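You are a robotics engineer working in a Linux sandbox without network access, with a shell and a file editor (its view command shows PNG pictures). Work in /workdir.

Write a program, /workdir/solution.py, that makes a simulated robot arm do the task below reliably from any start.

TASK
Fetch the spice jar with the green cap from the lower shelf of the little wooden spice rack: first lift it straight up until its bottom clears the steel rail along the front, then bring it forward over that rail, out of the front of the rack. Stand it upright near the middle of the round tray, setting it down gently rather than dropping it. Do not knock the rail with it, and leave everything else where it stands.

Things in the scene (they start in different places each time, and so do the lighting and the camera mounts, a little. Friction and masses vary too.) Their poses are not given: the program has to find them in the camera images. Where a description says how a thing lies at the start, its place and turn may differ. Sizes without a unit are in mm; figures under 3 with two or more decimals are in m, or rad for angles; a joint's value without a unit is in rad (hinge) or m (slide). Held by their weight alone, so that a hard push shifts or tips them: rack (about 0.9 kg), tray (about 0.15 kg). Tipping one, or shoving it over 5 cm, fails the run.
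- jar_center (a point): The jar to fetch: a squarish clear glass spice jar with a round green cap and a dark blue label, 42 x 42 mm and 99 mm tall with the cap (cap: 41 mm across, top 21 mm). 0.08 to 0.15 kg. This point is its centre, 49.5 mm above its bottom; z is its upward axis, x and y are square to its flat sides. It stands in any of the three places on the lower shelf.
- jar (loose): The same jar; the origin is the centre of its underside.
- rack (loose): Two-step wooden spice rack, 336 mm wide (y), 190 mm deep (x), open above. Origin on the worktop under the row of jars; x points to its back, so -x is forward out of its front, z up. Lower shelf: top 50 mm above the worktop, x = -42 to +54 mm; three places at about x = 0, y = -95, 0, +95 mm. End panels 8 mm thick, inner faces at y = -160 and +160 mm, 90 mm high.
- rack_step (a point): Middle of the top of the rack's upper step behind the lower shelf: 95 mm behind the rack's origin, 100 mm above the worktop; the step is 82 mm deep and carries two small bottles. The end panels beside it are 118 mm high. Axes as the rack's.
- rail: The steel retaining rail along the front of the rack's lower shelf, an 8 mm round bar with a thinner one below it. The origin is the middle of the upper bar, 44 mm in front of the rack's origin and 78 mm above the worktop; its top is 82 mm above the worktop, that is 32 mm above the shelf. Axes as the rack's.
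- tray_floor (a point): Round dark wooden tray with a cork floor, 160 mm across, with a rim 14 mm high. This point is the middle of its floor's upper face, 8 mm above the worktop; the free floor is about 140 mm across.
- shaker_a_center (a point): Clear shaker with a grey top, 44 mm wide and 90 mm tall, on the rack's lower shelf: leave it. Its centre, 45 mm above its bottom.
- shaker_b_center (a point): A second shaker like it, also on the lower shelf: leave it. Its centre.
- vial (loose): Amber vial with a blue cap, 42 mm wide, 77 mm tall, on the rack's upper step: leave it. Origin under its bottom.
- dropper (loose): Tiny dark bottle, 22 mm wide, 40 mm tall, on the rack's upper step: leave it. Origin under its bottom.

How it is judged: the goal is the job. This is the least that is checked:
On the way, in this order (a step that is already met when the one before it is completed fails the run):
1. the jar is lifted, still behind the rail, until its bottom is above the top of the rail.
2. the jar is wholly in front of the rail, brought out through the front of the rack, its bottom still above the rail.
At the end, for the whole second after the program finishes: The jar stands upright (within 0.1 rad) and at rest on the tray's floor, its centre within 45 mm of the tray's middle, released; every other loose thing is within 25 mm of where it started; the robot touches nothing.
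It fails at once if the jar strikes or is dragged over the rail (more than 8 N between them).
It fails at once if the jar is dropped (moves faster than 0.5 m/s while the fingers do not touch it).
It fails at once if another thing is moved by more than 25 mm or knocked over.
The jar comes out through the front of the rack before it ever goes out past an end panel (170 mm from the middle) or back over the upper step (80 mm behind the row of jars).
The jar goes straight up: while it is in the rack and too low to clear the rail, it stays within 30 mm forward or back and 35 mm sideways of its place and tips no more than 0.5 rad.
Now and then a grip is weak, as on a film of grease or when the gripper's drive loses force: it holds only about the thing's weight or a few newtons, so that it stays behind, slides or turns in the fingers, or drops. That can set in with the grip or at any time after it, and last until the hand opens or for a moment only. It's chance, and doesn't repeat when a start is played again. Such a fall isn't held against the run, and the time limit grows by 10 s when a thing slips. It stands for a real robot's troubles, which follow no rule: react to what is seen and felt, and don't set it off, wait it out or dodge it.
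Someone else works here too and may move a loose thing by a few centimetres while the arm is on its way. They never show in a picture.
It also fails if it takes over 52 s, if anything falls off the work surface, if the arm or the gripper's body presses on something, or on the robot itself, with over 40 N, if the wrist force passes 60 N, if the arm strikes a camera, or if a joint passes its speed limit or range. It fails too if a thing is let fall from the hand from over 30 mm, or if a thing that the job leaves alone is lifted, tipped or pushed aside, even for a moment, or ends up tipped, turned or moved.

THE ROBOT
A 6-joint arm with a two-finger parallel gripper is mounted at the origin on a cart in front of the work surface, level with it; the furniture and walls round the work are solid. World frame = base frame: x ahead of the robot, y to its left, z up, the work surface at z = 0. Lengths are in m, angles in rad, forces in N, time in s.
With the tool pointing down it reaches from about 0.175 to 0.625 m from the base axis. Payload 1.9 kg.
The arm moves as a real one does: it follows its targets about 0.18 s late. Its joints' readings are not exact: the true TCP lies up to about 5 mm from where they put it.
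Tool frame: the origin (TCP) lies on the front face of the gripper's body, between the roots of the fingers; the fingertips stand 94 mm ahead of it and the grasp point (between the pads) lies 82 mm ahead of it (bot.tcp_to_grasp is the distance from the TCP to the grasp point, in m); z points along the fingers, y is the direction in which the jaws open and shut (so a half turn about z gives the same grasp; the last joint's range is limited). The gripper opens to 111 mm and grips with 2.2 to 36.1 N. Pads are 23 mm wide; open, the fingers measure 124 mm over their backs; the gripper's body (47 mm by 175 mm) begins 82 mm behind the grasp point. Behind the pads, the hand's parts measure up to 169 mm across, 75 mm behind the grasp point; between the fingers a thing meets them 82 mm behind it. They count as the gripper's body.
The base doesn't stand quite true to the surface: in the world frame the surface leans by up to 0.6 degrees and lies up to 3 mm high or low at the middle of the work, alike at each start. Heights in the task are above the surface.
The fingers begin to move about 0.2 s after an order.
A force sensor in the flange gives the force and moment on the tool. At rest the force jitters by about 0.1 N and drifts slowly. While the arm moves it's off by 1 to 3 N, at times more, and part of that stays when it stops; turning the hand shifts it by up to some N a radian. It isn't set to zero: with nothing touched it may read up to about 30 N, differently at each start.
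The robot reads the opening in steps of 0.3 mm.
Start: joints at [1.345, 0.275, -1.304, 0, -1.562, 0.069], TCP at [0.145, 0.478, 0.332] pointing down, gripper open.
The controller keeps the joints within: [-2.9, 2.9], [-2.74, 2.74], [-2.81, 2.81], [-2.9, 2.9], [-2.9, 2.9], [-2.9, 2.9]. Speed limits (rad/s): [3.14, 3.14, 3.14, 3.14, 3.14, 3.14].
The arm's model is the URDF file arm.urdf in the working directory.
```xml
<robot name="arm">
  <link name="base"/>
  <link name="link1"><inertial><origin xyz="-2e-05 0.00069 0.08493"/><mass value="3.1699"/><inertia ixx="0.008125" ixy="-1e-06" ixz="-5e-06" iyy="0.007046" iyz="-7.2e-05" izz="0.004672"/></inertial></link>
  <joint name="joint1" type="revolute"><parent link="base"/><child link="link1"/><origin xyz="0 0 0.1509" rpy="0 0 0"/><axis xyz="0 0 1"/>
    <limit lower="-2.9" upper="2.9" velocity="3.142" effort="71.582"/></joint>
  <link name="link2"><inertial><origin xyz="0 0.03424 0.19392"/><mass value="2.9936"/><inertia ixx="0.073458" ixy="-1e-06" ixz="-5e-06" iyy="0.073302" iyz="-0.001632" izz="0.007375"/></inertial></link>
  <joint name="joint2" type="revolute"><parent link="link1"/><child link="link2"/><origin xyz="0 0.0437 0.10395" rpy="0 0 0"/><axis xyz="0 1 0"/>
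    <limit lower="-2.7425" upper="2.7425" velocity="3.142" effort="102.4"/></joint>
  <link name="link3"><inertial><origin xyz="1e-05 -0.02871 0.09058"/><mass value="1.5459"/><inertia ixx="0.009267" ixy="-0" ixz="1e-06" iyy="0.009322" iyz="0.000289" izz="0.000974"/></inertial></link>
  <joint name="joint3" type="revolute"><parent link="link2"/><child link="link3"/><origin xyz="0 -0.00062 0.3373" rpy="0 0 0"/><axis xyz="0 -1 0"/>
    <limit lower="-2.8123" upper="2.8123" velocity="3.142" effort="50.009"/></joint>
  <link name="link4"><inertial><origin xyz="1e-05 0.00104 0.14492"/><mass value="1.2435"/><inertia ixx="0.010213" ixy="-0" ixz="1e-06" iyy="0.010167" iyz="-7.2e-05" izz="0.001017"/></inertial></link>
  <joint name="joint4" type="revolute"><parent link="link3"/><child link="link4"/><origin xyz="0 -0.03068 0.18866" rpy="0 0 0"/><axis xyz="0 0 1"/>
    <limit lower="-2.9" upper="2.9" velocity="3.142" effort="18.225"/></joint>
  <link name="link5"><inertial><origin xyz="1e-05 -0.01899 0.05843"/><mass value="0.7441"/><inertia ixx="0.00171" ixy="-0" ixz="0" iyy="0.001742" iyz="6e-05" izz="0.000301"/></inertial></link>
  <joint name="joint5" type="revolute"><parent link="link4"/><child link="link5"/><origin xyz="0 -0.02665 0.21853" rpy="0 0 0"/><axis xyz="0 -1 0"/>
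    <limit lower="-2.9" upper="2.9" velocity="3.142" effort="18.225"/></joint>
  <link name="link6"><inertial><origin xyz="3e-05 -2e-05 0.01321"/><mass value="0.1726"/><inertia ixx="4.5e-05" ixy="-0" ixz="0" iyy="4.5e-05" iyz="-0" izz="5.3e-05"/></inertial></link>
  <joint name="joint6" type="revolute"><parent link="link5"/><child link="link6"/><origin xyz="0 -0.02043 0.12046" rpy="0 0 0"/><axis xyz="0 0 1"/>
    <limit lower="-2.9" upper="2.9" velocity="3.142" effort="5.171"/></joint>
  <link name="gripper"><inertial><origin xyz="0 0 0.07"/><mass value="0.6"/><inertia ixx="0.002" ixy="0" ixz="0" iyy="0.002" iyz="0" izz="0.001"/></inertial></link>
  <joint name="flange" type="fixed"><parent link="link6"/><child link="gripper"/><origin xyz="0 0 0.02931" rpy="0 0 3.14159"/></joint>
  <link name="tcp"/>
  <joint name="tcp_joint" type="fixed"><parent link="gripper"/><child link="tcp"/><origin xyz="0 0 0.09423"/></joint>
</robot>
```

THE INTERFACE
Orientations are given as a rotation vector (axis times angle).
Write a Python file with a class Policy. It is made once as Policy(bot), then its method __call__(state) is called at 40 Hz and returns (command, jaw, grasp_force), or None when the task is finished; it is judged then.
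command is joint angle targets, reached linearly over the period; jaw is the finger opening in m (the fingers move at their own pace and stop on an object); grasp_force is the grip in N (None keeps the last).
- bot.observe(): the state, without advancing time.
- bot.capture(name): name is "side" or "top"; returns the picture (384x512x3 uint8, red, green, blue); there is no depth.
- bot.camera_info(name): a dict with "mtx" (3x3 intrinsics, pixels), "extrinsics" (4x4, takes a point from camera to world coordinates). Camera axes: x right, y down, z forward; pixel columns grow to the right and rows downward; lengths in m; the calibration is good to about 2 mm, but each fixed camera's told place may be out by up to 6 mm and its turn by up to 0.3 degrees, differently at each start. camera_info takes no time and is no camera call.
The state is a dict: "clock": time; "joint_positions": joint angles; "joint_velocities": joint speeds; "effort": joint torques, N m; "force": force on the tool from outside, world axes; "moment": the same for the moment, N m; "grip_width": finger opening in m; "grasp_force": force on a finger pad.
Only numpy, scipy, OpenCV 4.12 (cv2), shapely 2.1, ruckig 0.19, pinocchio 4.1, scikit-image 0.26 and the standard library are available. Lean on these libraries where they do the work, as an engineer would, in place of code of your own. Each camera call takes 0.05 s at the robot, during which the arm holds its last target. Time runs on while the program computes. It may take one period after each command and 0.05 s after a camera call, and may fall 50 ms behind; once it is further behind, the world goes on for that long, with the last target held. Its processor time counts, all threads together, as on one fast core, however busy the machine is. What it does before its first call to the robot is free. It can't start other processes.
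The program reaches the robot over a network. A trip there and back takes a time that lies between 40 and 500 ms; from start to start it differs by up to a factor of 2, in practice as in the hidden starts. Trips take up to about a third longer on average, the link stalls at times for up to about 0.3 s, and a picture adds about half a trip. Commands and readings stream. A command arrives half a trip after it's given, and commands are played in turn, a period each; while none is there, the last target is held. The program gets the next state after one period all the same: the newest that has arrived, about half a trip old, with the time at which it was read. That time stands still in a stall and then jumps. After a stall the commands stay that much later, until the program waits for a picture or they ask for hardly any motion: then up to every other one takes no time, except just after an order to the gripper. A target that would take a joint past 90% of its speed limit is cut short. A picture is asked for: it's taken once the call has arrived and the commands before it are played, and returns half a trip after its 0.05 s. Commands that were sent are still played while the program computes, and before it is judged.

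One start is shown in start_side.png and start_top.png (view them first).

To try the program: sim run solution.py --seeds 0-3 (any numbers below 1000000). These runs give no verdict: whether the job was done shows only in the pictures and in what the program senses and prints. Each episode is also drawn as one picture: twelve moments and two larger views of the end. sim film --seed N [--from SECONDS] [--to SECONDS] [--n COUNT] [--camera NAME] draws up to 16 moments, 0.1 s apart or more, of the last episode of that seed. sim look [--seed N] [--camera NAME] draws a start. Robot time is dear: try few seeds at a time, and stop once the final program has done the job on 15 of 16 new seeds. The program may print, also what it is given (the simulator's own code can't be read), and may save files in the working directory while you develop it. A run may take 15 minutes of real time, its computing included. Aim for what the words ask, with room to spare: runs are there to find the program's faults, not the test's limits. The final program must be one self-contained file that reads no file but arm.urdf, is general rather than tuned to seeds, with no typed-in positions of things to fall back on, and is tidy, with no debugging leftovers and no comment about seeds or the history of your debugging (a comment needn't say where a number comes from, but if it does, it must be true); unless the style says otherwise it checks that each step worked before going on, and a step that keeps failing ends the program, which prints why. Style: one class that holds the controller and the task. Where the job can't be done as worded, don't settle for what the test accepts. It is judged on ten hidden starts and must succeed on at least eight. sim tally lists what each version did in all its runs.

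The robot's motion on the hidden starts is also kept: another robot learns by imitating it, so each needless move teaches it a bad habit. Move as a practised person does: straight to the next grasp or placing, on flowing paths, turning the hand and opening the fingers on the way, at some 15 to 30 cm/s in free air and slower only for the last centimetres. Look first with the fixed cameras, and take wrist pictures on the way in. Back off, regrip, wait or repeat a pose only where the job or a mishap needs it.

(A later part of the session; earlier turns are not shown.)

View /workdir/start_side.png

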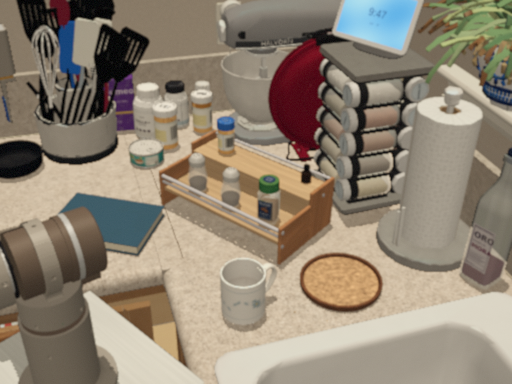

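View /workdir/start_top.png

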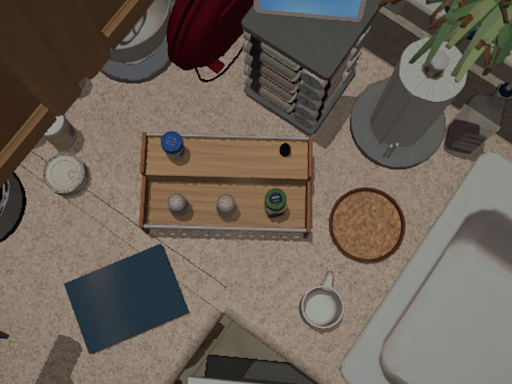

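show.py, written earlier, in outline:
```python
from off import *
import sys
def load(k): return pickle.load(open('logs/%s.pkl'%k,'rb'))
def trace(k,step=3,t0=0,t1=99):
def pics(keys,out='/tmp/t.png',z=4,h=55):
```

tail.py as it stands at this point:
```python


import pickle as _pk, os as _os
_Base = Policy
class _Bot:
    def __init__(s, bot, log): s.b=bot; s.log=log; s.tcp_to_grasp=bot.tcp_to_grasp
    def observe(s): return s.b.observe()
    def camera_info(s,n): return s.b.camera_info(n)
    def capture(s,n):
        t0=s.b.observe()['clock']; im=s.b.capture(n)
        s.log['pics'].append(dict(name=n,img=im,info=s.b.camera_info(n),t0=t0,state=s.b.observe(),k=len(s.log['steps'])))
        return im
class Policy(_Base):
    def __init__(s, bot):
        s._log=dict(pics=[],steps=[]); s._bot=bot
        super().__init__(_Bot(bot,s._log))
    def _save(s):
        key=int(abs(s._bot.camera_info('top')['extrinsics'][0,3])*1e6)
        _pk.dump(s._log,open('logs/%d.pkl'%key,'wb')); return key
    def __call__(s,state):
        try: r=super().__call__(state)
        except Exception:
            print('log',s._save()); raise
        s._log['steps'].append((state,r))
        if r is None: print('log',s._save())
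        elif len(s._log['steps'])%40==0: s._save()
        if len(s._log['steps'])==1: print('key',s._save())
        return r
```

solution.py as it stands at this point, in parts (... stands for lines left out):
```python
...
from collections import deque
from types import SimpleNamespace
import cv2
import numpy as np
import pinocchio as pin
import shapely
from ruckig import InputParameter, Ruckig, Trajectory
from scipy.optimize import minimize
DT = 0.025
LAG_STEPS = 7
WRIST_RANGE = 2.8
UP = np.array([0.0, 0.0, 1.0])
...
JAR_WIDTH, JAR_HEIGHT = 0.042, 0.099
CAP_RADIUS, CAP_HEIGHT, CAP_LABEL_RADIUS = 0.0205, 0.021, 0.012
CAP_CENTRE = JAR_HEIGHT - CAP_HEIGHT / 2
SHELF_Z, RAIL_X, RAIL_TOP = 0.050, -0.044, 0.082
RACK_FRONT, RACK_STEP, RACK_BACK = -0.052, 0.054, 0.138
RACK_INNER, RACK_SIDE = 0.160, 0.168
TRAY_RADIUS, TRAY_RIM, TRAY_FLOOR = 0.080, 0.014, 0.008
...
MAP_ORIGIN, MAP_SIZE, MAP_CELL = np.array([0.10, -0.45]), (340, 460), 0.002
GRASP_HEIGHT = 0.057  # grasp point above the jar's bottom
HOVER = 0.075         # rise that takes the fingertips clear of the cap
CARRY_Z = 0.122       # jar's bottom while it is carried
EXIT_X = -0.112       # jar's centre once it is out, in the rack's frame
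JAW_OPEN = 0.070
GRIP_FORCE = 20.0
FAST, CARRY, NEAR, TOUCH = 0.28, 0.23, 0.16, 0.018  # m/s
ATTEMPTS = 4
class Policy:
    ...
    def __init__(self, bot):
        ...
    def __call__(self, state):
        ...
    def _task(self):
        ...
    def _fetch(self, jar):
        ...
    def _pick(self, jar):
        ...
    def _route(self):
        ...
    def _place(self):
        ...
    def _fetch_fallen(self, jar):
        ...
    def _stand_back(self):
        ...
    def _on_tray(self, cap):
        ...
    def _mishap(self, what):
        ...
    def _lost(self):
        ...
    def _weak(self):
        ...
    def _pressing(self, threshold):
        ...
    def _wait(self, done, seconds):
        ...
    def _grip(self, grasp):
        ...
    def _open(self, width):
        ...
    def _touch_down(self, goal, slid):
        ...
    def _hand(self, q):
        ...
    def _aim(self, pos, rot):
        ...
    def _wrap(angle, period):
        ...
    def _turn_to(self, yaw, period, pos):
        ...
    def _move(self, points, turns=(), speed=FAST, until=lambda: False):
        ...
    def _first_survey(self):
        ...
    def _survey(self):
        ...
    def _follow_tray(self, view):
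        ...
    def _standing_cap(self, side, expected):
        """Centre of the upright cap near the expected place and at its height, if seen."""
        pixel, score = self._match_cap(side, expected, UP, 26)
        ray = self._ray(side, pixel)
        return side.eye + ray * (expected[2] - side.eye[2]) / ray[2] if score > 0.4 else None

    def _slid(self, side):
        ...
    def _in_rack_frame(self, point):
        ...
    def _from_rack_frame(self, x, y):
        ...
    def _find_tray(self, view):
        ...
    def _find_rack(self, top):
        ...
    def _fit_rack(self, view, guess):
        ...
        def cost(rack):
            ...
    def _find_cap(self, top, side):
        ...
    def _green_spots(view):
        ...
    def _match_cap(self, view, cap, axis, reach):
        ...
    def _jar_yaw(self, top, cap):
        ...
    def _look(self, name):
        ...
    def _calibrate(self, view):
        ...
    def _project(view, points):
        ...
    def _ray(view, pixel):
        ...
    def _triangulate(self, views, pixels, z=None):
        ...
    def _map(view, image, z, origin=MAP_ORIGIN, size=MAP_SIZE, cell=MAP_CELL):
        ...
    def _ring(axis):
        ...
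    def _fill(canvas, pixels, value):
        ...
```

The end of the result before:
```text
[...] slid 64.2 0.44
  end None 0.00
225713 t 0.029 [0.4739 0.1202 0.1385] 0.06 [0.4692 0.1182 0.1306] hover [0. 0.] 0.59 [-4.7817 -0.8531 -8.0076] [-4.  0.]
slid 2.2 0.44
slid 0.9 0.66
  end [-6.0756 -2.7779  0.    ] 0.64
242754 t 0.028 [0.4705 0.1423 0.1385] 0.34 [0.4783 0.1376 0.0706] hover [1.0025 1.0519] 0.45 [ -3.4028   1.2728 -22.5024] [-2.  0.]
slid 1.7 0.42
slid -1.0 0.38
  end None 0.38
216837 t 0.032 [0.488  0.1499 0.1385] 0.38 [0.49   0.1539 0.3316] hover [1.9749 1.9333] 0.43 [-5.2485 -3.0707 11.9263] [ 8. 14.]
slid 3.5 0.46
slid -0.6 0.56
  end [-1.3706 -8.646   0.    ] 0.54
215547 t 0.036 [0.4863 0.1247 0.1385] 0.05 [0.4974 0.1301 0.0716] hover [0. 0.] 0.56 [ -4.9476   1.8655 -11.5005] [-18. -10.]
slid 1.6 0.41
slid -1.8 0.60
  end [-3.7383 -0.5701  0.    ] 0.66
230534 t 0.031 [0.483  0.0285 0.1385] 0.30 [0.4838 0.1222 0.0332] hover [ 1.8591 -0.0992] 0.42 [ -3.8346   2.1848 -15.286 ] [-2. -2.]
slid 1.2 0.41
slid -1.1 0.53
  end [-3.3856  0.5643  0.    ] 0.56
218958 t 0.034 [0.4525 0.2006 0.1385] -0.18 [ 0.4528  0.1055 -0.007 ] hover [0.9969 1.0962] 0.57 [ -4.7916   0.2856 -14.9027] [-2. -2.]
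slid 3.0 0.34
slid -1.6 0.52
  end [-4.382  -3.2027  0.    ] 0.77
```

```bash
cd /workdir; cat > an2.py <<'E'
from show import *
import solution
C=[]
for f in sorted(glob.glob('logs/*.pkl')):
    L=load(f[5:-4]); pc=L['pics']
    d={'top':pc[0]['img'],'side':pc[1]['img'],'top_info':pc[0]['info'],'side_info':pc[1]['info']}
    p=Policy(Bot(d)); jar=p._first_survey(); vs=[p._look('top'),p._look('side')]; d['side']=pc[2]['img']; vs.append(p._look('side')); C.append((p,jar,vs))
for R in (.0205,.0195,.0185):
  for Lr in (.012,.014,.0155):
    for H in (.021,.019):
      solution.CAP_RADIUS=R;solution.CAP_LABEL_RADIUS=Lr;solution.CAP_HEIGHT=H
      s=np.array([[p._match_cap(v,jar.cap,UP,6)[1] for v in vs] for p,jar,vs in C]); print(R,Lr,H,s.mean(0),s.min(0))
T=[np.hstack([cv2.resize(cv2.getRectSubPix(v.green,(30,30),tuple(p._project(v,jar.cap))),None,fx=4,fy=4,interpolation=0) for p,jar,vs in C for v in [vs[j]]]) for j in range(3)]
cv2.imwrite('/tmp/t.png',np.vstack(T)*255)
E
python3 an2.py
```

View /tmp/t.png

```text
0.0205 0.012 0.021 [0.7401 0.5883 0.5207] [0.7121 0.3924 0.42  ]
0.0205 0.012 0.019 [0.7424 0.6146 0.5414] [0.7133 0.4178 0.4276]
0.0205 0.014 0.021 [0.6553 0.5405 0.4851] [0.627  0.347  0.4158]
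0.0205 0.014 0.019 [0.6614 0.568  0.4999] [0.6313 0.3626 0.4068]
0.0205 0.0155 0.021 [0.5558 0.4872 0.4531] [0.5266 0.3254 0.4161]
0.0205 0.0155 0.019 [0.5646 0.5159 0.4582] [0.538  0.3134 0.3898]
0.0195 0.012 0.021 [0.7493 0.6526 0.5822] [0.712  0.4549 0.4702]
0.0195 0.012 0.019 [0.7443 0.661  0.5894] [0.7049 0.476  0.4714]
0.0195 0.014 0.021 [0.6791 0.6113 0.5489] [0.6512 0.4044 0.4631]
0.0195 0.014 0.019 [0.6764 0.6215 0.5535] [0.6502 0.423  0.4509]
0.0195 0.0155 0.021 [0.5921 0.5624 0.5182] [0.5718 0.3712 0.4617]
0.0195 0.0155 0.019 [0.5921 0.575  0.5165] [0.5673 0.3657 0.4327]
0.0185 0.012 0.021 [0.7011 0.6928 0.6305] [0.6529 0.5118 0.5177]
0.0185 0.012 0.019 [0.6913 0.6779 0.6199] [0.6378 0.519  0.5077]
0.0185 0.014 0.021 [0.6434 0.661  0.6039] [0.608  0.4661 0.5125]
0.0185 0.014 0.019 [0.6363 0.647  0.5917] [0.5983 0.4721 0.4895]
0.0185 0.0155 0.021 [0.568  0.6197 0.5771] [0.5314 0.429  0.5137]
0.0185 0.0155 0.019 [0.5622 0.608  0.5624] [0.5221 0.4175 0.4772]
[ WARN:0@1.877] global loadsave.cpp:1063 imwrite_ Unsupported depth image for selected encoder is fallbacked to CV_8U.
```

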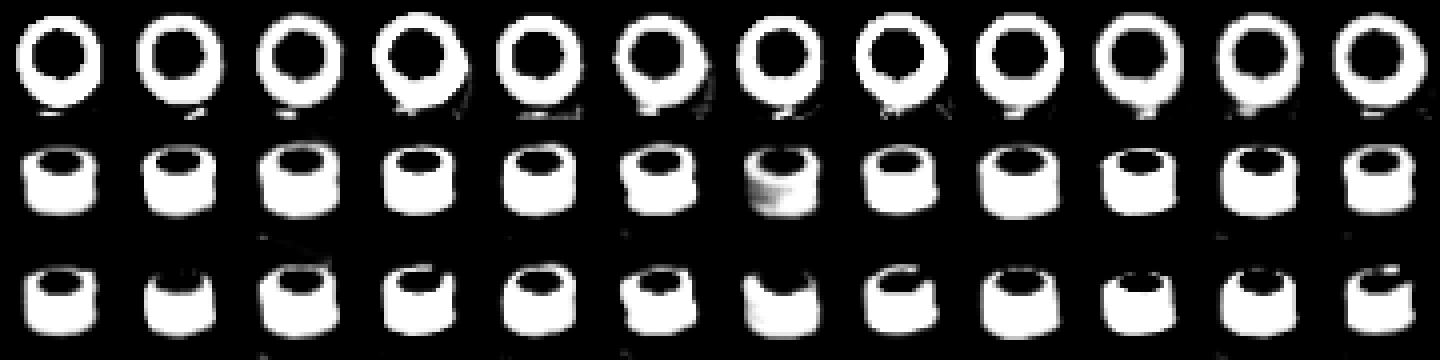

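```bash
cd /workdir; sed -i 's/^CAP_RADIUS, CAP_HEIGHT, CAP_LABEL_RADIUS = .*/CAP_HEIGHT = 0.021\nCAP_RADIUS, CAP_LABEL_RADIUS = 0.019, 0.0115  # of the part that looks green/; s/if score > 0.4 else/if score > 0.33 else/' solution.py
python3 - <<'E'
s=open('tail.py').read()
s=s.replace("        s._log['steps'].append((state,r))","""        if r is not None and FAULT:
            if s._t0 is None and state['grasp_force']>10: s._t0=state['clock']
            if s._t0 is not None and not s._over:
                kind,at,dur=FAULT; t=state['clock']-s._t0-at
                if t>0 and r[1]>0.03: s._over=True
                elif 0<t<dur:
                    if kind=='drop': r=(r[0],0.046,r[2])
                    if kind=='sag': r=(r[0],r[1],2.5)
        s._log['steps'].append((state,r))""").replace("class Policy(_Base):","class Policy(_Base):\n    _t0=None; _over=False").replace("'logs/%d.pkl'%key","'logs/%s.pkl'%key").replace("key=int(abs(s._bot.camera_info('top')['extrinsics'][0,3])*1e6)","key=TAG+str(int(abs(s._bot.camera_info('top')['extrinsics'][0,3])*1e6))")
open('tail.py','w').write(s)
E
mkdir -p old; mv logs/* old/
cat > dev.sh <<'E'
# seeds, fault, tag
(cat solution.py; echo "FAULT=${2:-None}; TAG='$3'"; cat tail.py) > dev.py; sim run dev.py --seeds $1 > /tmp/out.txt; grep -v 'printed:\|    log\|run$' /tmp/out.txt | sed 's/(forces smoothed.*limit)//'
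E
sh dev.sh 12 "('drop',1.5,.35)" a; sh dev.sh 13 "('drop',1.8,.35)" a;  sh dev.sh 14 "('drop',2.4,.35)" a; sh dev.sh 15 "('drop',2.3,.35)" a; sh dev.sh 16 "('drop',3.0,.35)" a; sh dev.sh 20 "('drop',2.0,.35)" a
cat >> show.py <<'E'
def surveys(keys,out='/tmp/t.png'):
    R=[]
    for k in keys:
        pc=load(k)['pics']; i=[j for j,p in enumerate(pc) if p['name']=='top'][-1]
        R.append(cv2.resize(np.hstack([pc[i]['img'][110:350,110:430,::-1],pc[i+1]['img'][100:340,110:430,::-1]]),None,fx=1.5,fy=1.5,interpolation=cv2.INTER_CUBIC))
        cv2.putText(R[-1],k,(4,14),0,.5,(0,255,255),1)
    if len(R)%2: R.append(R[-1]*0)
    cv2.imwrite(out,np.vstack([np.hstack(R[i:i+2]) for i in range(0,len(R),2)]))
import os
def keys(tag): return [f[5:-4] for f in sorted(glob.glob('logs/%s*.pkl'%tag),key=os.path.getmtime)]
E
python3 -c "
from show import *
surveys(keys('a'))"
```

View /tmp/t.png

```text
seed 12: ran (9.72 s)
  peaks : {'wrist_N': 1.87, 'joint_speed': 0.33}
    key a222515
    slid -0.9 0.36
    5.9 s: looking for the jar again
    Stopped: the jar's green cap is not in sight of both cameras
seed 12 drawn, picture: /workdir/pics/film_17_12.png
seed 13: ran (9.95 s)
  peaks : {'wrist_N': 1.99, 'joint_speed': 0.37}
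    key a241767
    slid 1.9 0.60
    6.0 s: looking for the jar again
    cap [ 0.45803986 -0.05202315  0.03312227]
    Stopped: lying
seed 13 drawn, picture: /workdir/pics/film_18_13.png
seed 14: ran (11.12 s)
  peaks : {'wrist_N': 2.15, 'joint_speed': 0.38}
    key a217785
    slid 0.5 0.59
    6.7 s: looking for the jar again
    cap [ 0.53501739 -0.14108054  0.02637403]
    Stopped: lying
seed 14 drawn, picture: /workdir/pics/film_19_14.png
seed 15: ran (11.77 s)
  peaks : {'wrist_N': 1.98, 'joint_speed': 0.32}
    key a221551
    slid 2.0 0.39
    slid 71.5 0.13
    7.2 s: the jar fell onto the tray
    7.2 s: looking for the jar again
    cap [ 0.53356593 -0.24207975  0.03884185]
    Stopped: lying
seed 15 drawn, picture: /workdir/pics/film_20_15.png
seed 16: ran (9.89 s)
  peaks : {'wrist_N': 34.5, 'joint_speed': 0.24}; upsets: ['tray was moved 20 mm at 5.9 s']
    key a215382
    slid 3.5 0.59
    slid 0.4 0.69
seed 16 drawn, picture: /workdir/pics/film_21_16.png
seed 20: ran (14.47 s)
  peaks : {'wrist_N': 8.57, 'joint_speed': 0.22}; upsets: ['tray was moved 26 mm at 9.2 s']
    key a247973
    slid 63.7 0.59
    4.2 s: the grip slipped on the lift
    slid 3.4 0.50
    slid -1.3 0.73
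seed 20 drawn, picture: /workdir/pics/film_22_20.png
```

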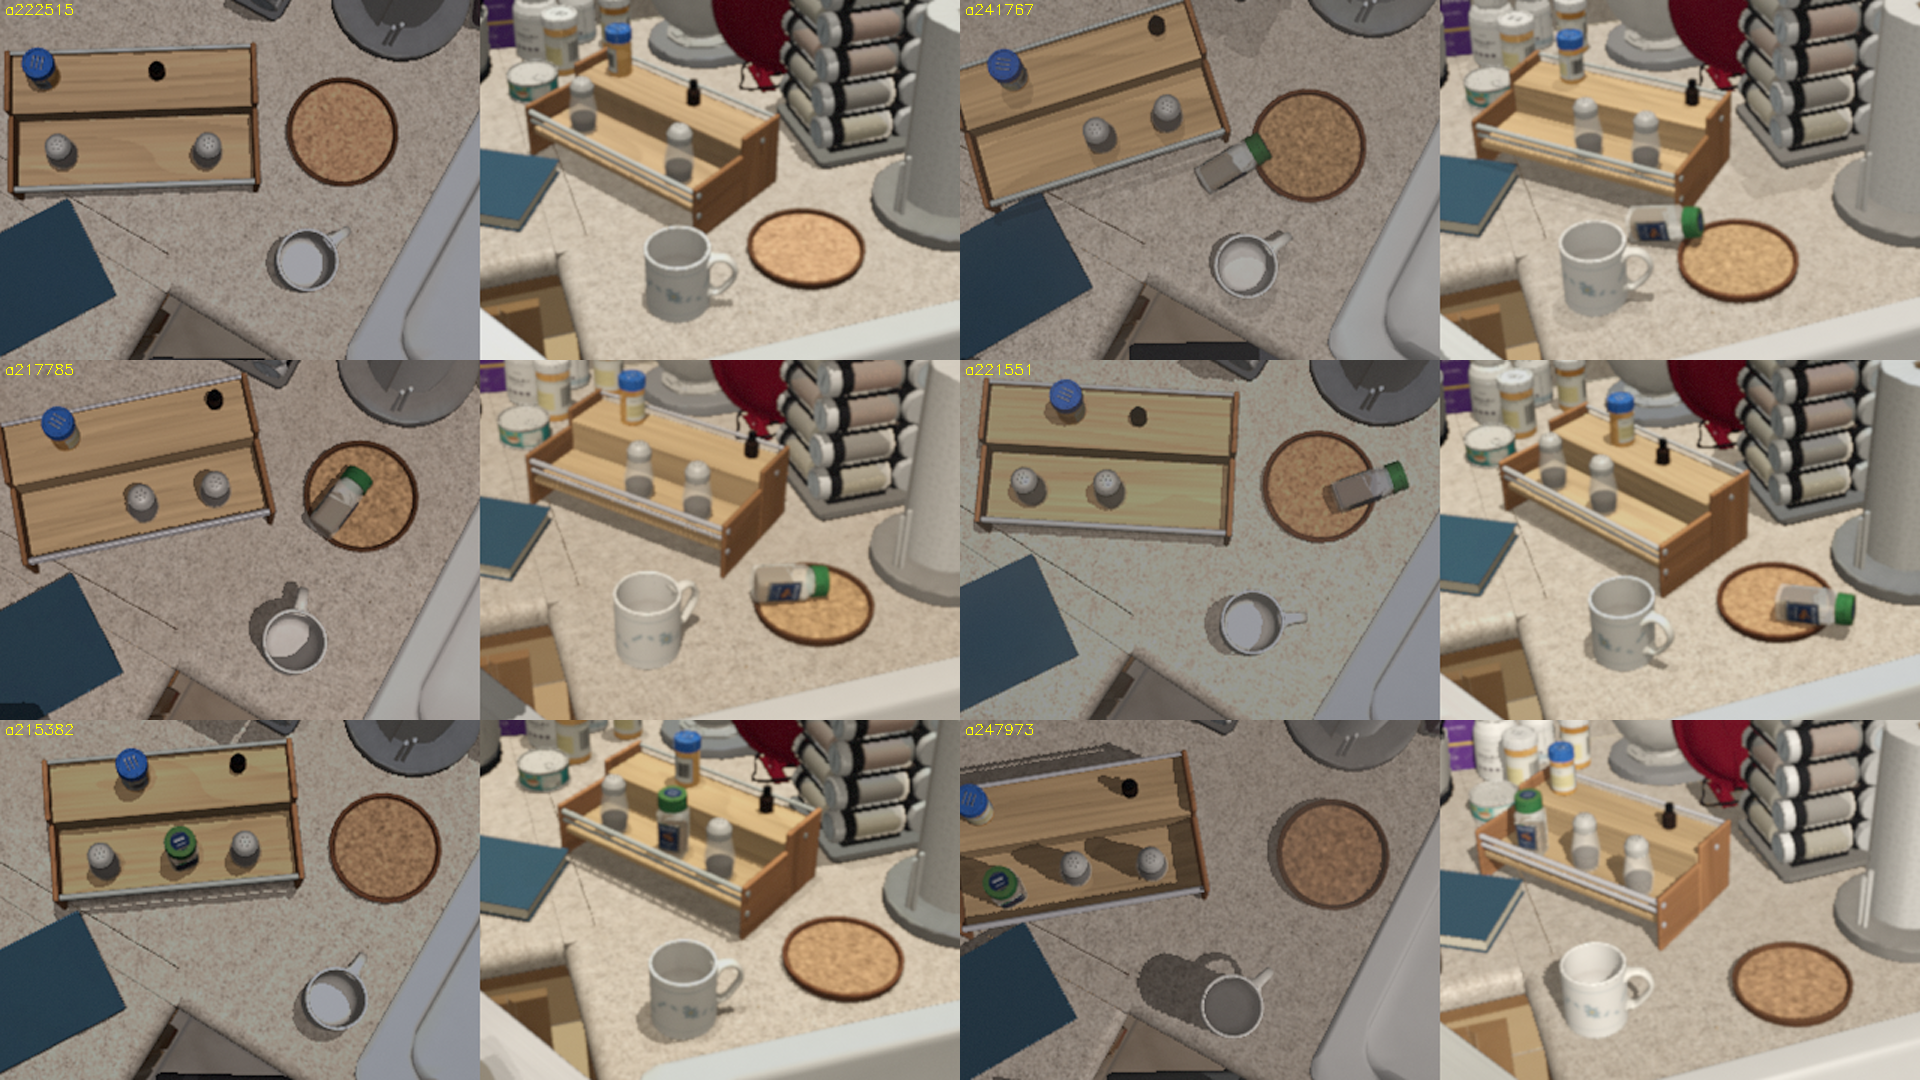

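```bash
cd /workdir; cat > an3.py <<'E'
from show import *
import sys
for k in keys(sys.argv[1]):
    L=load(k); pc=L['pics']; idx=[j for j,p in enumerate(pc) if p['name']=='top']
    if len(idx)<2: continue
    d={'top':pc[0]['img'],'side':pc[1]['img'],'top_info':pc[0]['info'],'side_info':pc[1]['info']}
    p=Policy(Bot(d)); p._first_survey(); v0=[p._look('top'),p._look('side')]
    i=idx[1]; d['top']=pc[i]['img']; d['side']=pc[i+1]['img']; vs=[p._look('top'),p._look('side')]
    try: cap=p._find_cap(*vs)
    except RuntimeError: continue
    print(k,cap,[p._match_cap(v,cap,UP,4)[1] for v in vs])
    D=[]
    for v,w in zip(vs,v0):
        df=np.log(v.rgb+10)-np.log(w.rgb+10); df-=np.median(df[::4,::4],axis=(0,1)); g=df.mean(2); 
        D.append(np.clip((np.abs(g-cv2.blur(g,(7,7)))*2+np.abs(df-g[...,None]).sum(2))/.1,0,1))
    for az in np.arange(-180,180,15):
        a=np.array([np.cos(np.radians(az)),np.sin(np.radians(az)),0]); s=[p._match_cap(v,cap,a,4)[1] for v in vs]; e=[]
        for v,df in zip(vs,D):
            m=np.zeros(df.shape,np.uint8); r=p._ring(a)*.021; p._fill(m,p._project(v,cap+np.r_[r-.02*a,r-.088*a]),1); e.append(cv2.mean(df,m)[0])
        print('  %4d'%az,np.round(s,2),np.round(e,2),'%.2f %.2f'%(sum(s),sum(e)))
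E
python3 an3.py a; python3 -c "
from show import *
summ('a247973'); trace('a247973',4,3.0,7.5); trace('a215382',2,6.6,8.0)"
```

```text
a241767 [ 0.458  -0.052   0.0331] [np.float32(0.20546365), np.float32(0.2816244)]
  -180 [0.23 0.22] [0.22 0.3 ] 0.45 0.52
  -165 [0.24 0.2 ] [0.22 0.4 ] 0.44 0.62
  -150 [0.22 0.24] [0.25 0.57] 0.46 0.82
  -135 [0.23 0.29] [0.3  0.66] 0.52 0.96
  -120 [0.22 0.29] [0.35 0.63] 0.52 0.98
  -105 [0.33 0.31] [0.41 0.64] 0.64 1.06
   -90 [0.41 0.36] [0.57 0.74] 0.77 1.31
   -75 [0.6  0.47] [0.72 0.86] 1.06 1.58
   -60 [0.77 0.6 ] [0.84 0.94] 1.37 1.78
   -45 [0.57 0.63] [0.77 0.95] 1.21 1.72
   -30 [0.39 0.55] [0.61 0.95] 0.94 1.56
   -15 [0.31 0.41] [0.44 0.89] 0.72 1.33
     0 [0.25 0.27] [0.36 0.8 ] 0.51 1.16
    15 [0.25 0.21] [0.33 0.71] 0.46 1.04
    30 [0.23 0.21] [0.32 0.66] 0.44 0.98
    45 [0.23 0.28] [0.29 0.58] 0.52 0.88
    60 [0.22 0.34] [0.24 0.47] 0.57 0.72
    75 [0.33 0.4 ] [0.23 0.38] 0.73 0.61
    90 [0.41 0.45] [0.21 0.3 ] 0.86 0.52
   105 [0.57 0.54] [0.2  0.26] 1.11 0.46
   120 [0.67 0.63] [0.2 0.2] 1.30 0.40
   135 [0.52 0.62] [0.21 0.17] 1.14 0.38
   150 [0.38 0.41] [0.25 0.21] 0.79 0.46
   165 [0.31 0.31] [0.23 0.25] 0.62 0.48
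a217785 [ 0.535  -0.1411  0.0264] [np.float32(0.25082585), np.float32(0.30165195)]
  -180 [0.37 0.34] [0.28 0.31] 0.70 0.58
  -165 [0.32 0.3 ] [0.28 0.36] 0.63 0.65
  -150 [0.29 0.31] [0.29 0.41] 0.60 0.70
  -135 [0.26 0.28] [0.32 0.45] 0.54 0.77
  -120 [0.26 0.22] [0.35 0.49] 0.48 0.84
  -105 [0.28 0.18] [0.42 0.53] 0.46 0.95
   -90 [0.3  0.25] [0.52 0.62] 0.55 1.14
   -75 [0.37 0.36] [0.67 0.75] 0.73 1.42
   -60 [0.51 0.56] [0.88 0.89] 1.07 1.77
   -45 [0.71 0.71] [1.   0.98] 1.42 1.98
   -30 [0.71 0.68] [0.95 1.  ] 1.39 1.95
   -15 [0.51 0.54] [0.71 0.93] 1.05 1.64
     0 [0.39 0.43] [0.49 0.77] 0.82 1.27
    15 [0.33 0.37] [0.36 0.63] 0.69 1.00
    30 [0.3  0.31] [0.3  0.54] 0.61 0.84
    45 [0.26 0.24] [0.27 0.45] 0.50 0.72
    60 [0.26 0.17] [0.27 0.38] 0.43 0.65
    75 [0.28 0.22] [0.28 0.33] 0.50 0.62
    90 [0.31 0.33] [0.28 0.3 ] 0.63 0.58
   105 [0.36 0.48] [0.27 0.24] 0.84 0.52
   120 [0.45 0.6 ] [0.26 0.19] 1.05 0.46
   135 [0.54 0.58] [0.26 0.2 ] 1.12 0.46
   150 [0.54 0.45] [0.27 0.23] 0.99 0.50
   165 [0.45 0.38] [0.28 0.27] 0.82 0.54
a221551 [ 0.5336 -0.2421  0.0388] [np.float32(0.21626022), np.float32(0.26925728)]
  -180 [0.25 0.2 ] [0.24 0.36] 0.46 0.60
  -165 [0.27 0.21] [0.25 0.43] 0.48 0.67
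  -150 [0.25 0.25] [0.24 0.5 ] 0.50 0.74
  -135 [0.24 0.25] [0.31 0.53] 0.49 0.83
  -120 [0.29 0.26] [0.37 0.55] 0.55 0.93
  -105 [0.36 0.29] [0.51 0.65] 0.65 1.17
   -90 [0.47 0.39] [0.73 0.8 ] 0.86 1.53
   -75 [0.69 0.56] [0.96 0.91] 1.25 1.87
   -60 [0.7  0.72] [0.97 1.  ] 1.42 1.97
   -45 [0.47 0.61] [0.74 0.99] 1.08 1.73
   -30 [0.36 0.46] [0.5  0.94] 0.82 1.44
   -15 [0.29 0.33] [0.34 0.83] 0.61 1.17
     0 [0.27 0.25] [0.27 0.72] 0.53 0.99
    15 [0.28 0.21] [0.22 0.66] 0.48 0.88
    30 [0.25 0.24] [0.19 0.56] 0.49 0.75
    45 [0.24 0.31] [0.16 0.43] 0.55 0.60
    60 [0.29 0.35] [0.15 0.32] 0.64 0.47
    75 [0.35 0.4 ] [0.15 0.24] 0.75 0.39
    90 [0.44 0.5 ] [0.15 0.16] 0.94 0.32
   105 [0.54 0.65] [0.15 0.11] 1.19 0.26
   120 [0.53 0.71] [0.16 0.1 ] 1.24 0.26
   135 [0.42 0.49] [0.18 0.17] 0.91 0.35
   150 [0.33 0.36] [0.19 0.23] 0.69 0.42
   165 [0.29 0.24] [0.22 0.29] 0.53 0.51
a247973 | 0.00 jaw=70 | 2.92 jaw=0 3.48 w40.9 g1.2 3.50 w40.9 g20.0 3.65 w40.9 g15.4 3.67 w40.9 g13.0 4.36 w8.4 g0.0 4.38 w4.9 g0.0 | 4.41 jaw=70 | 5.93 jaw=0 6.48 w41.2 g2.1 6.51 w40.9 g20.0 | 11.90 jaw=70
104 3.05 cmd [441.7 254.1 107. ] act [440.6 253.6 112.9] F [ 7.3 -1.6  0.8] M [-0.04 -0.05  0.25] w 69.9/0 g 0.0 
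108 3.15 cmd [441.7 254.1 107. ] act [441.1 253.9 108.7] F [ 6.6 -1.1  0.7] M [-0.04 -0.06  0.23] w 69.9/0 g 0.0 
112 3.25 cmd [441.7 254.1 107. ] act [441.9 254.4 108.2] F [ 6.7 -1.   0.5] M [-0.04 -0.06  0.24] w 67.2/0 g 0.0 
116 3.35 cmd [441.7 254.1 107. ] act [442.  254.4 107.8] F [ 6.7 -1.2  0.9] M [-0.04 -0.07  0.24] w 56.4/0 g 0.0 
120 3.45 cmd [441.7 254.1 107. ] act [441.9 254.6 107.6] F [ 6.7 -0.9  0.9] M [ 0.05 -0.02  0.25] w 44.2/0 g 0.1 
124 3.55 cmd [441.7 254.1 108.3] act [442.  254.3 107.6] F [ 6.1 -1.1  1.4] M [-0.02 -0.02  0.24] w 40.9/0 g 20.0 
128 3.65 cmd [441.7 254.1 117.5] act [442.  254.2 107.5] F [ 6.8 -1.3  1.8] M [ 0.   -0.03  0.24] w 40.9/0 g 15.4 
132 3.75 cmd [441.7 254.1 133. ] act [442.  254.2 107.5] F [ 7.2 -1.3  1.1] M [ 0.03 -0.11  0.24] w 40.9/0 g 11.9 
136 3.85 cmd [441.7 254.1 149. ] act [439.4 252.6 109.2] F [ 5.6 -1.7 -1.2] M [-0.04 -0.02  0.24] w 40.9/0 g 11.9 
140 3.95 cmd [441.7 254.1 164.9] act [440.4 253.2 121.2] F [ 7.6 -1.8 -1.1] M [-0.03 -0.05  0.25] w 40.9/0 g 11.9 
144 4.05 cmd [441.7 254.1 176.2] act [441.7 254.1 137.3] F [ 7.6 -0.4 -1. ] M [-0.02 -0.04  0.24] w 40.9/0 g 11.9 
148 4.15 cmd [441.7 254.1 179. ] act [441.7 254.2 152.7] F [ 6.8 -2.2 -1.5] M [-0.04 -0.05  0.23] w 40.9/0 g 11.9 
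149 4.17 cmd [441.7 254.1 179. ] act [441.8 254.2 156.5] F [ 6.3 -1.8 -1.4] M [-0.03 -0.05  0.23] w 40.9/0 g 11.9 PIC 4.17-4.33
152 4.41 cmd [441.7 254.1 177.1] act [442.3 254.5 177.6] F [ 6.6 -0.8  0.9] M [-0.03 -0.05  0.24] w 3.0/70 g 0.0 
156 4.51 cmd [441.7 254.1 177.1] act [441.5 253.9 177.8] F [ 6.5 -1.   0.3] M [-0.04 -0.05  0.23] w 0.5/70 g 0.0 
160 4.61 cmd [441.7 254.1 177.1] act [441.6 254.  178.2] F [ 7.1 -1.3 -0. ] M [-0.02 -0.06  0.24] w 0.5/70 g 0.0 
164 4.71 cmd [441.7 254.1 177.1] act [441.8 254.1 177.9] F [ 6.9 -1.4  0.1] M [-0.03 -0.06  0.24] w 1.4/70 g 0.0 
168 4.81 cmd [441.7 254.1 177.1] act [442.  254.2 177.9] F [ 6.7 -1.2  0.2] M [-0.02 -0.06  0.25] w 11.1/70 g 0.0 
172 4.91 cmd [441.7 254.1 177.1] act [441.8 254.1 177.5] F [ 6.8 -1.2 -0. ] M [-0.03 -0.05  0.24] w 23.3/70 g 0.0 
176 5.01 cmd [441.7 254.1 177.1] act [441.8 254.1 177.4] F [ 6.9 -1.2  0.2] M [-0.04 -0.05  0.24] w 35.8/70 g 0.0 
180 5.11 cmd [441.7 254.1 177.1] act [441.8 254.1 177.2] F [ 6.7 -1.2  0.1] M [-0.04 -0.06  0.24] w 48.2/70 g 0.0 
184 5.21 cmd [441.7 254.1 177.1] act [441.7 254.1 177.2] F [ 6.7 -1.4  0.3] M [-0.04 -0.04  0.24] w 60.7/70 g 0.0 
188 5.31 cmd [441.7 254.1 175.8] act [441.7 254.1 177.1] F [ 6.8 -1.4  0.5] M [-0.04 -0.06  0.24] w 68.8/70 g 0.0 
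192 5.41 cmd [441.7 254.1 167. ] act [441.7 254.1 177.1] F [ 6.8 -1.6  0.3] M [-0.03 -0.05  0.24] w 69.9/70 g 0.0 
196 5.51 cmd [441.7 254.1 151.8] act [442.  254.2 176.8] F [ 6.7 -1.7  0.4] M [-0.04 -0.05  0.23] w 69.9/70 g 0.0 
200 5.61 cmd [441.7 254.1 136.2] act [442.5 254.5 172.8] F [ 6.4 -1.   1.7] M [-0.04 -0.06  0.23] w 69.9/70 g 0.0 
204 5.71 cmd [441.7 254.1 120.6] act [442.2 254.4 161.5] F [ 5.2 -0.7  0.5] M [-0.03 -0.06  0.23] w 69.9/70 g 0.0 
208 5.81 cmd [441.7 254.1 109.6] act [441.6 254.  146.6] F [ 6.7 -1.2 -0.1] M [-0.03 -0.05  0.24] w 69.9/70 g 0.0 
212 5.91 cmd [441.7 254.1 107. ] act [441.5 254.  131.5] F [ 7.1 -1.   0.5] M [-0.04 -0.06  0.24] w 69.9/70 g 0.0 
216 6.01 cmd [441.7 254.1 107. ] act [440.9 253.6 117.5] F [ 6.1 -1.1  0. ] M [-0.03 -0.05  0.24] w 69.9/0 g 0.0 
220 6.11 cmd [441.7 254.1 107. ] act [440.7 253.5 109.7] F [ 6.6 -0.5 -0.1] M [-0.04 -0.05  0.25] w 69.9/0 g 0.0 
224 6.21 cmd [441.7 254.1 107. ] act [441.7 254.1 108.3] F [ 6.9 -1.4  0.9] M [-0.04 -0.05  0.24] w 69.9/0 g 0.0 
228 6.31 cmd [441.7 254.1 107. ] act [442.  254.3 107.9] F [ 6.7 -1.   1.1] M [-0.05 -0.05  0.23] w 62.3/0 g 0.0 
232 6.41 cmd [441.7 254.1 107. ] act [442.  254.3 107.6] F [ 6.7 -0.9  1. ] M [-0.05 -0.06  0.24] w 50.4/0 g 0.0 
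236 6.51 cmd [441.7 254.1 107.1] act [442.  254.2 107.5] F [ 6.6 -1.3  1.8] M [-0.04 -0.05  0.24] w 40.9/0 g 20.0 
240 6.61 cmd [441.7 254.1 111.8] act [442.  254.2 107.5] F [ 6.5 -1.6  1.5] M [-0.04 -0.03  0.22] w 40.9/0 g 20.0 
244 6.71 cmd [441.7 254.1 125.1] act [442.  254.2 107.5] F [ 6.5 -1.4  1.7] M [-0.05 -0.04  0.23] w 40.9/0 g 20.0 
248 6.81 cmd [441.7 254.1 141. ] act [440.9 253.7 107.6] F [ 7.  -0.7 -1.4] M [-0.   -0.08  0.24] w 40.9/0 g 20.0 
252 6.91 cmd [441.7 254.1 157. ] act [439.1 252.5 113.6] F [ 6.6 -1.8 -2.9] M [-0.05 -0.02  0.23] w 40.9/0 g 20.0 
256 7.01 cmd [441.7 254.1 171.7] act [441.4 254.  129.4] F [ 6.6 -1.   0.1] M [-0.01 -0.06  0.24] w 40.9/0 g 20.0 
260 7.11 cmd [441.7 254.1 178.6] act [441.8 254.3 145.1] F [ 6.3 -1.1 -2.1] M [-0.02 -0.06  0.23] w 40.9/0 g 20.0 
263 7.18 cmd [441.6 254.1 179. ] act [441.7 254.3 156.5] F [ 7.4 -1.4 -1.2] M [-0.03 -0.04  0.23] w 40.9/0 g 20.0 PIC 7.18-7.34
264 7.37 cmd [441.3 254.1 179. ] act [442.4 254.7 175.9] F [ 6.8 -1.2 -0.6] M [-0.03 -0.07  0.23] w 40.9/0 g 20.0 
268 7.47 cmd [434.5 253.  179. ] act [441.5 254.1 177.3] F [ 7.  -0.6 -1. ] M [-0.03 -0.06  0.24] w 40.9/0 g 20.0 
244 6.63 cmd [ 499.  -181.6  167.8] act [ 453.4 -145.8  180.1] F [-4.8  1.8 -2.7] M [ 0.07  0.29 -0.1 ] w 40.9/0 g 20.0 
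246 6.68 cmd [ 504.7 -185.9  158.9] act [ 462.5 -152.9  179.8] F [-4.2  1.7 -1.9] M [ 0.06  0.29 -0.09] w 40.9/0 g 20.0 
248 6.73 cmd [ 508.1 -188.6  148.4] act [ 471.7 -160.   179.1] F [-5.4  2.  -1.3] M [ 0.05  0.3  -0.11] w 40.9/0 g 20.0 
250 6.78 cmd [ 509.6 -189.7  138.4] act [ 480.9 -166.9  177.1] F [-4.3  1.3 -1.5] M [ 0.05  0.29 -0.11] w 40.9/0 g 20.0 
252 6.83 cmd [ 510.  -190.   130.5] act [ 489.1 -173.3  173.2] F [-3.9  0.9 -0.5] M [ 0.03  0.28 -0.11] w 40.9/0 g 20.0 
254 6.88 cmd [ 510.  -190.   124.8] act [ 496.  -178.8  166.8] F [-3.3  0.8 -0.7] M [ 0.01  0.25 -0.11] w 40.9/0 g 20.0 
256 6.93 cmd [ 510.  -190.   121.3] act [ 501.1 -183.   158.3] F [-4.5  0.2 -0.3] M [-0.01  0.24 -0.11] w 40.9/46 g 20.0 
258 6.98 cmd [ 510.  -190.   120.1] act [ 504.1 -185.7  148.8] F [-3.8  1.2 -1.1] M [-0.01  0.24 -0.1 ] w 40.9/46 g 20.0 
260 7.03 cmd [ 510. -190.  120.] act [ 505.8 -187.2  139.9] F [-4.5  1.8 -2.6] M [ 0.02  0.31 -0.12] w 40.9/46 g 20.0 PIC 7.03-7.17
262 7.22 cmd [ 510.4 -190.1  118.9] act [ 509.1 -189.3  123.1] F [-4.5  1.3 -0.9] M [ 0.05  0.31 -0.1 ] w 42.3/46 g 0.0 
264 7.28 cmd [ 511.3 -190.3  115.9] act [ 510.2 -189.8  123. ] F [-4.5  1.4 -0.4] M [ 0.03  0.29 -0.11] w 44.7/0 g 0.0 
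266 7.33 cmd [ 512.9 -190.7  110.9] act [ 511.  -190.1  123.2] F [-4.4  1.2 -0. ] M [ 0.05  0.27 -0.1 ] w 45.5/0 g 0.0 
268 7.38 cmd [ 515.1 -191.3  104.1] act [ 511.1 -190.2  122.7] F [-4.1  1.2  0. ] M [ 0.06  0.31 -0.11] w 45.8/0 g 0.0 
270 7.42 cmd [ 517.4 -191.9   96.8] act [ 511.3 -190.3  121.5] F [-4.1  1.6  0.4] M [ 0.07  0.3  -0.11] w 46.1/0 g 0.0 
272 7.47 cmd [ 519.7 -192.4   89.5] act [ 511.9 -190.5  120. ] F [-4.9  1.8  1. ] M [ 0.08  0.33 -0.11] w 46.1/0 g 0.0 
274 7.53 cmd [ 522.  -193.    82.3] act [ 513.2 -190.8  116.2] F [-5.3  0.8  1.1] M [ 0.06  0.32 -0.11] w 46.1/0 g 0.0 
276 7.58 cmd [ 524.  -193.5   76.4] act [ 514.5 -191.   111.1] F [-4.8  1.8  1.1] M [ 0.13  0.34 -0.09] w 43.9/0 g 0.2 
278 7.62 cmd [ 524.7 -193.7  106.2] act [ 515.3 -190.7  106.7] F [-10.5   6.2  18.7] M [ 1.23  1.42 -0.11] w 40.9/70 g 20.2 
280 7.67 cmd [ 524.7 -193.7  106.2] act [ 519.8 -192.1  106.7] F [-11.2   6.   27.7] M [ 1.3   1.85 -0.08] w 40.9/70 g 20.4 
282 7.72 cmd [ 524.7 -193.7  106.2] act [ 524.6 -193.6  106.3] F [-11.2   6.6  34.9] M [ 1.52  1.9  -0.09] w 40.9/70 g 20.7 
284 7.78 cmd [ 524.7 -193.7  106.2] act [ 529.7 -194.7  105.7] F [-7.7  6.3 32.4] M [ 1.52  1.43 -0.07] w 41.2/70 g 21.0 
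286 7.83 cmd [ 524.7 -193.7  106.2] act [ 529.6 -194.7  105.9] F [-7.5  3.7 17.9] M [ 0.59  0.93 -0.1 ] w 41.2/70 g 20.4 
288 7.88 cmd [ 524.7 -193.7  106.2] act [ 528.3 -195.5  106. ] F [-5.5  2.  10.5] M [ 0.26  0.6  -0.11] w 41.2/70 g 20.1 
290 7.92 cmd [ 524.7 -193.7  106.2] act [ 527.1 -195.3  105.3] F [-2.7  1.3  0. ] M [ 0.04  0.18 -0.09] w 43.4/70 g 0.0 
292 7.97 cmd [ 524.7 -193.7  106.2] act [ 524.5 -193.6  102.7] F [-4.6  1.7 -0.9] M [ 0.11  0.35 -0.1 ] w 48.0/70 g 0.1
```

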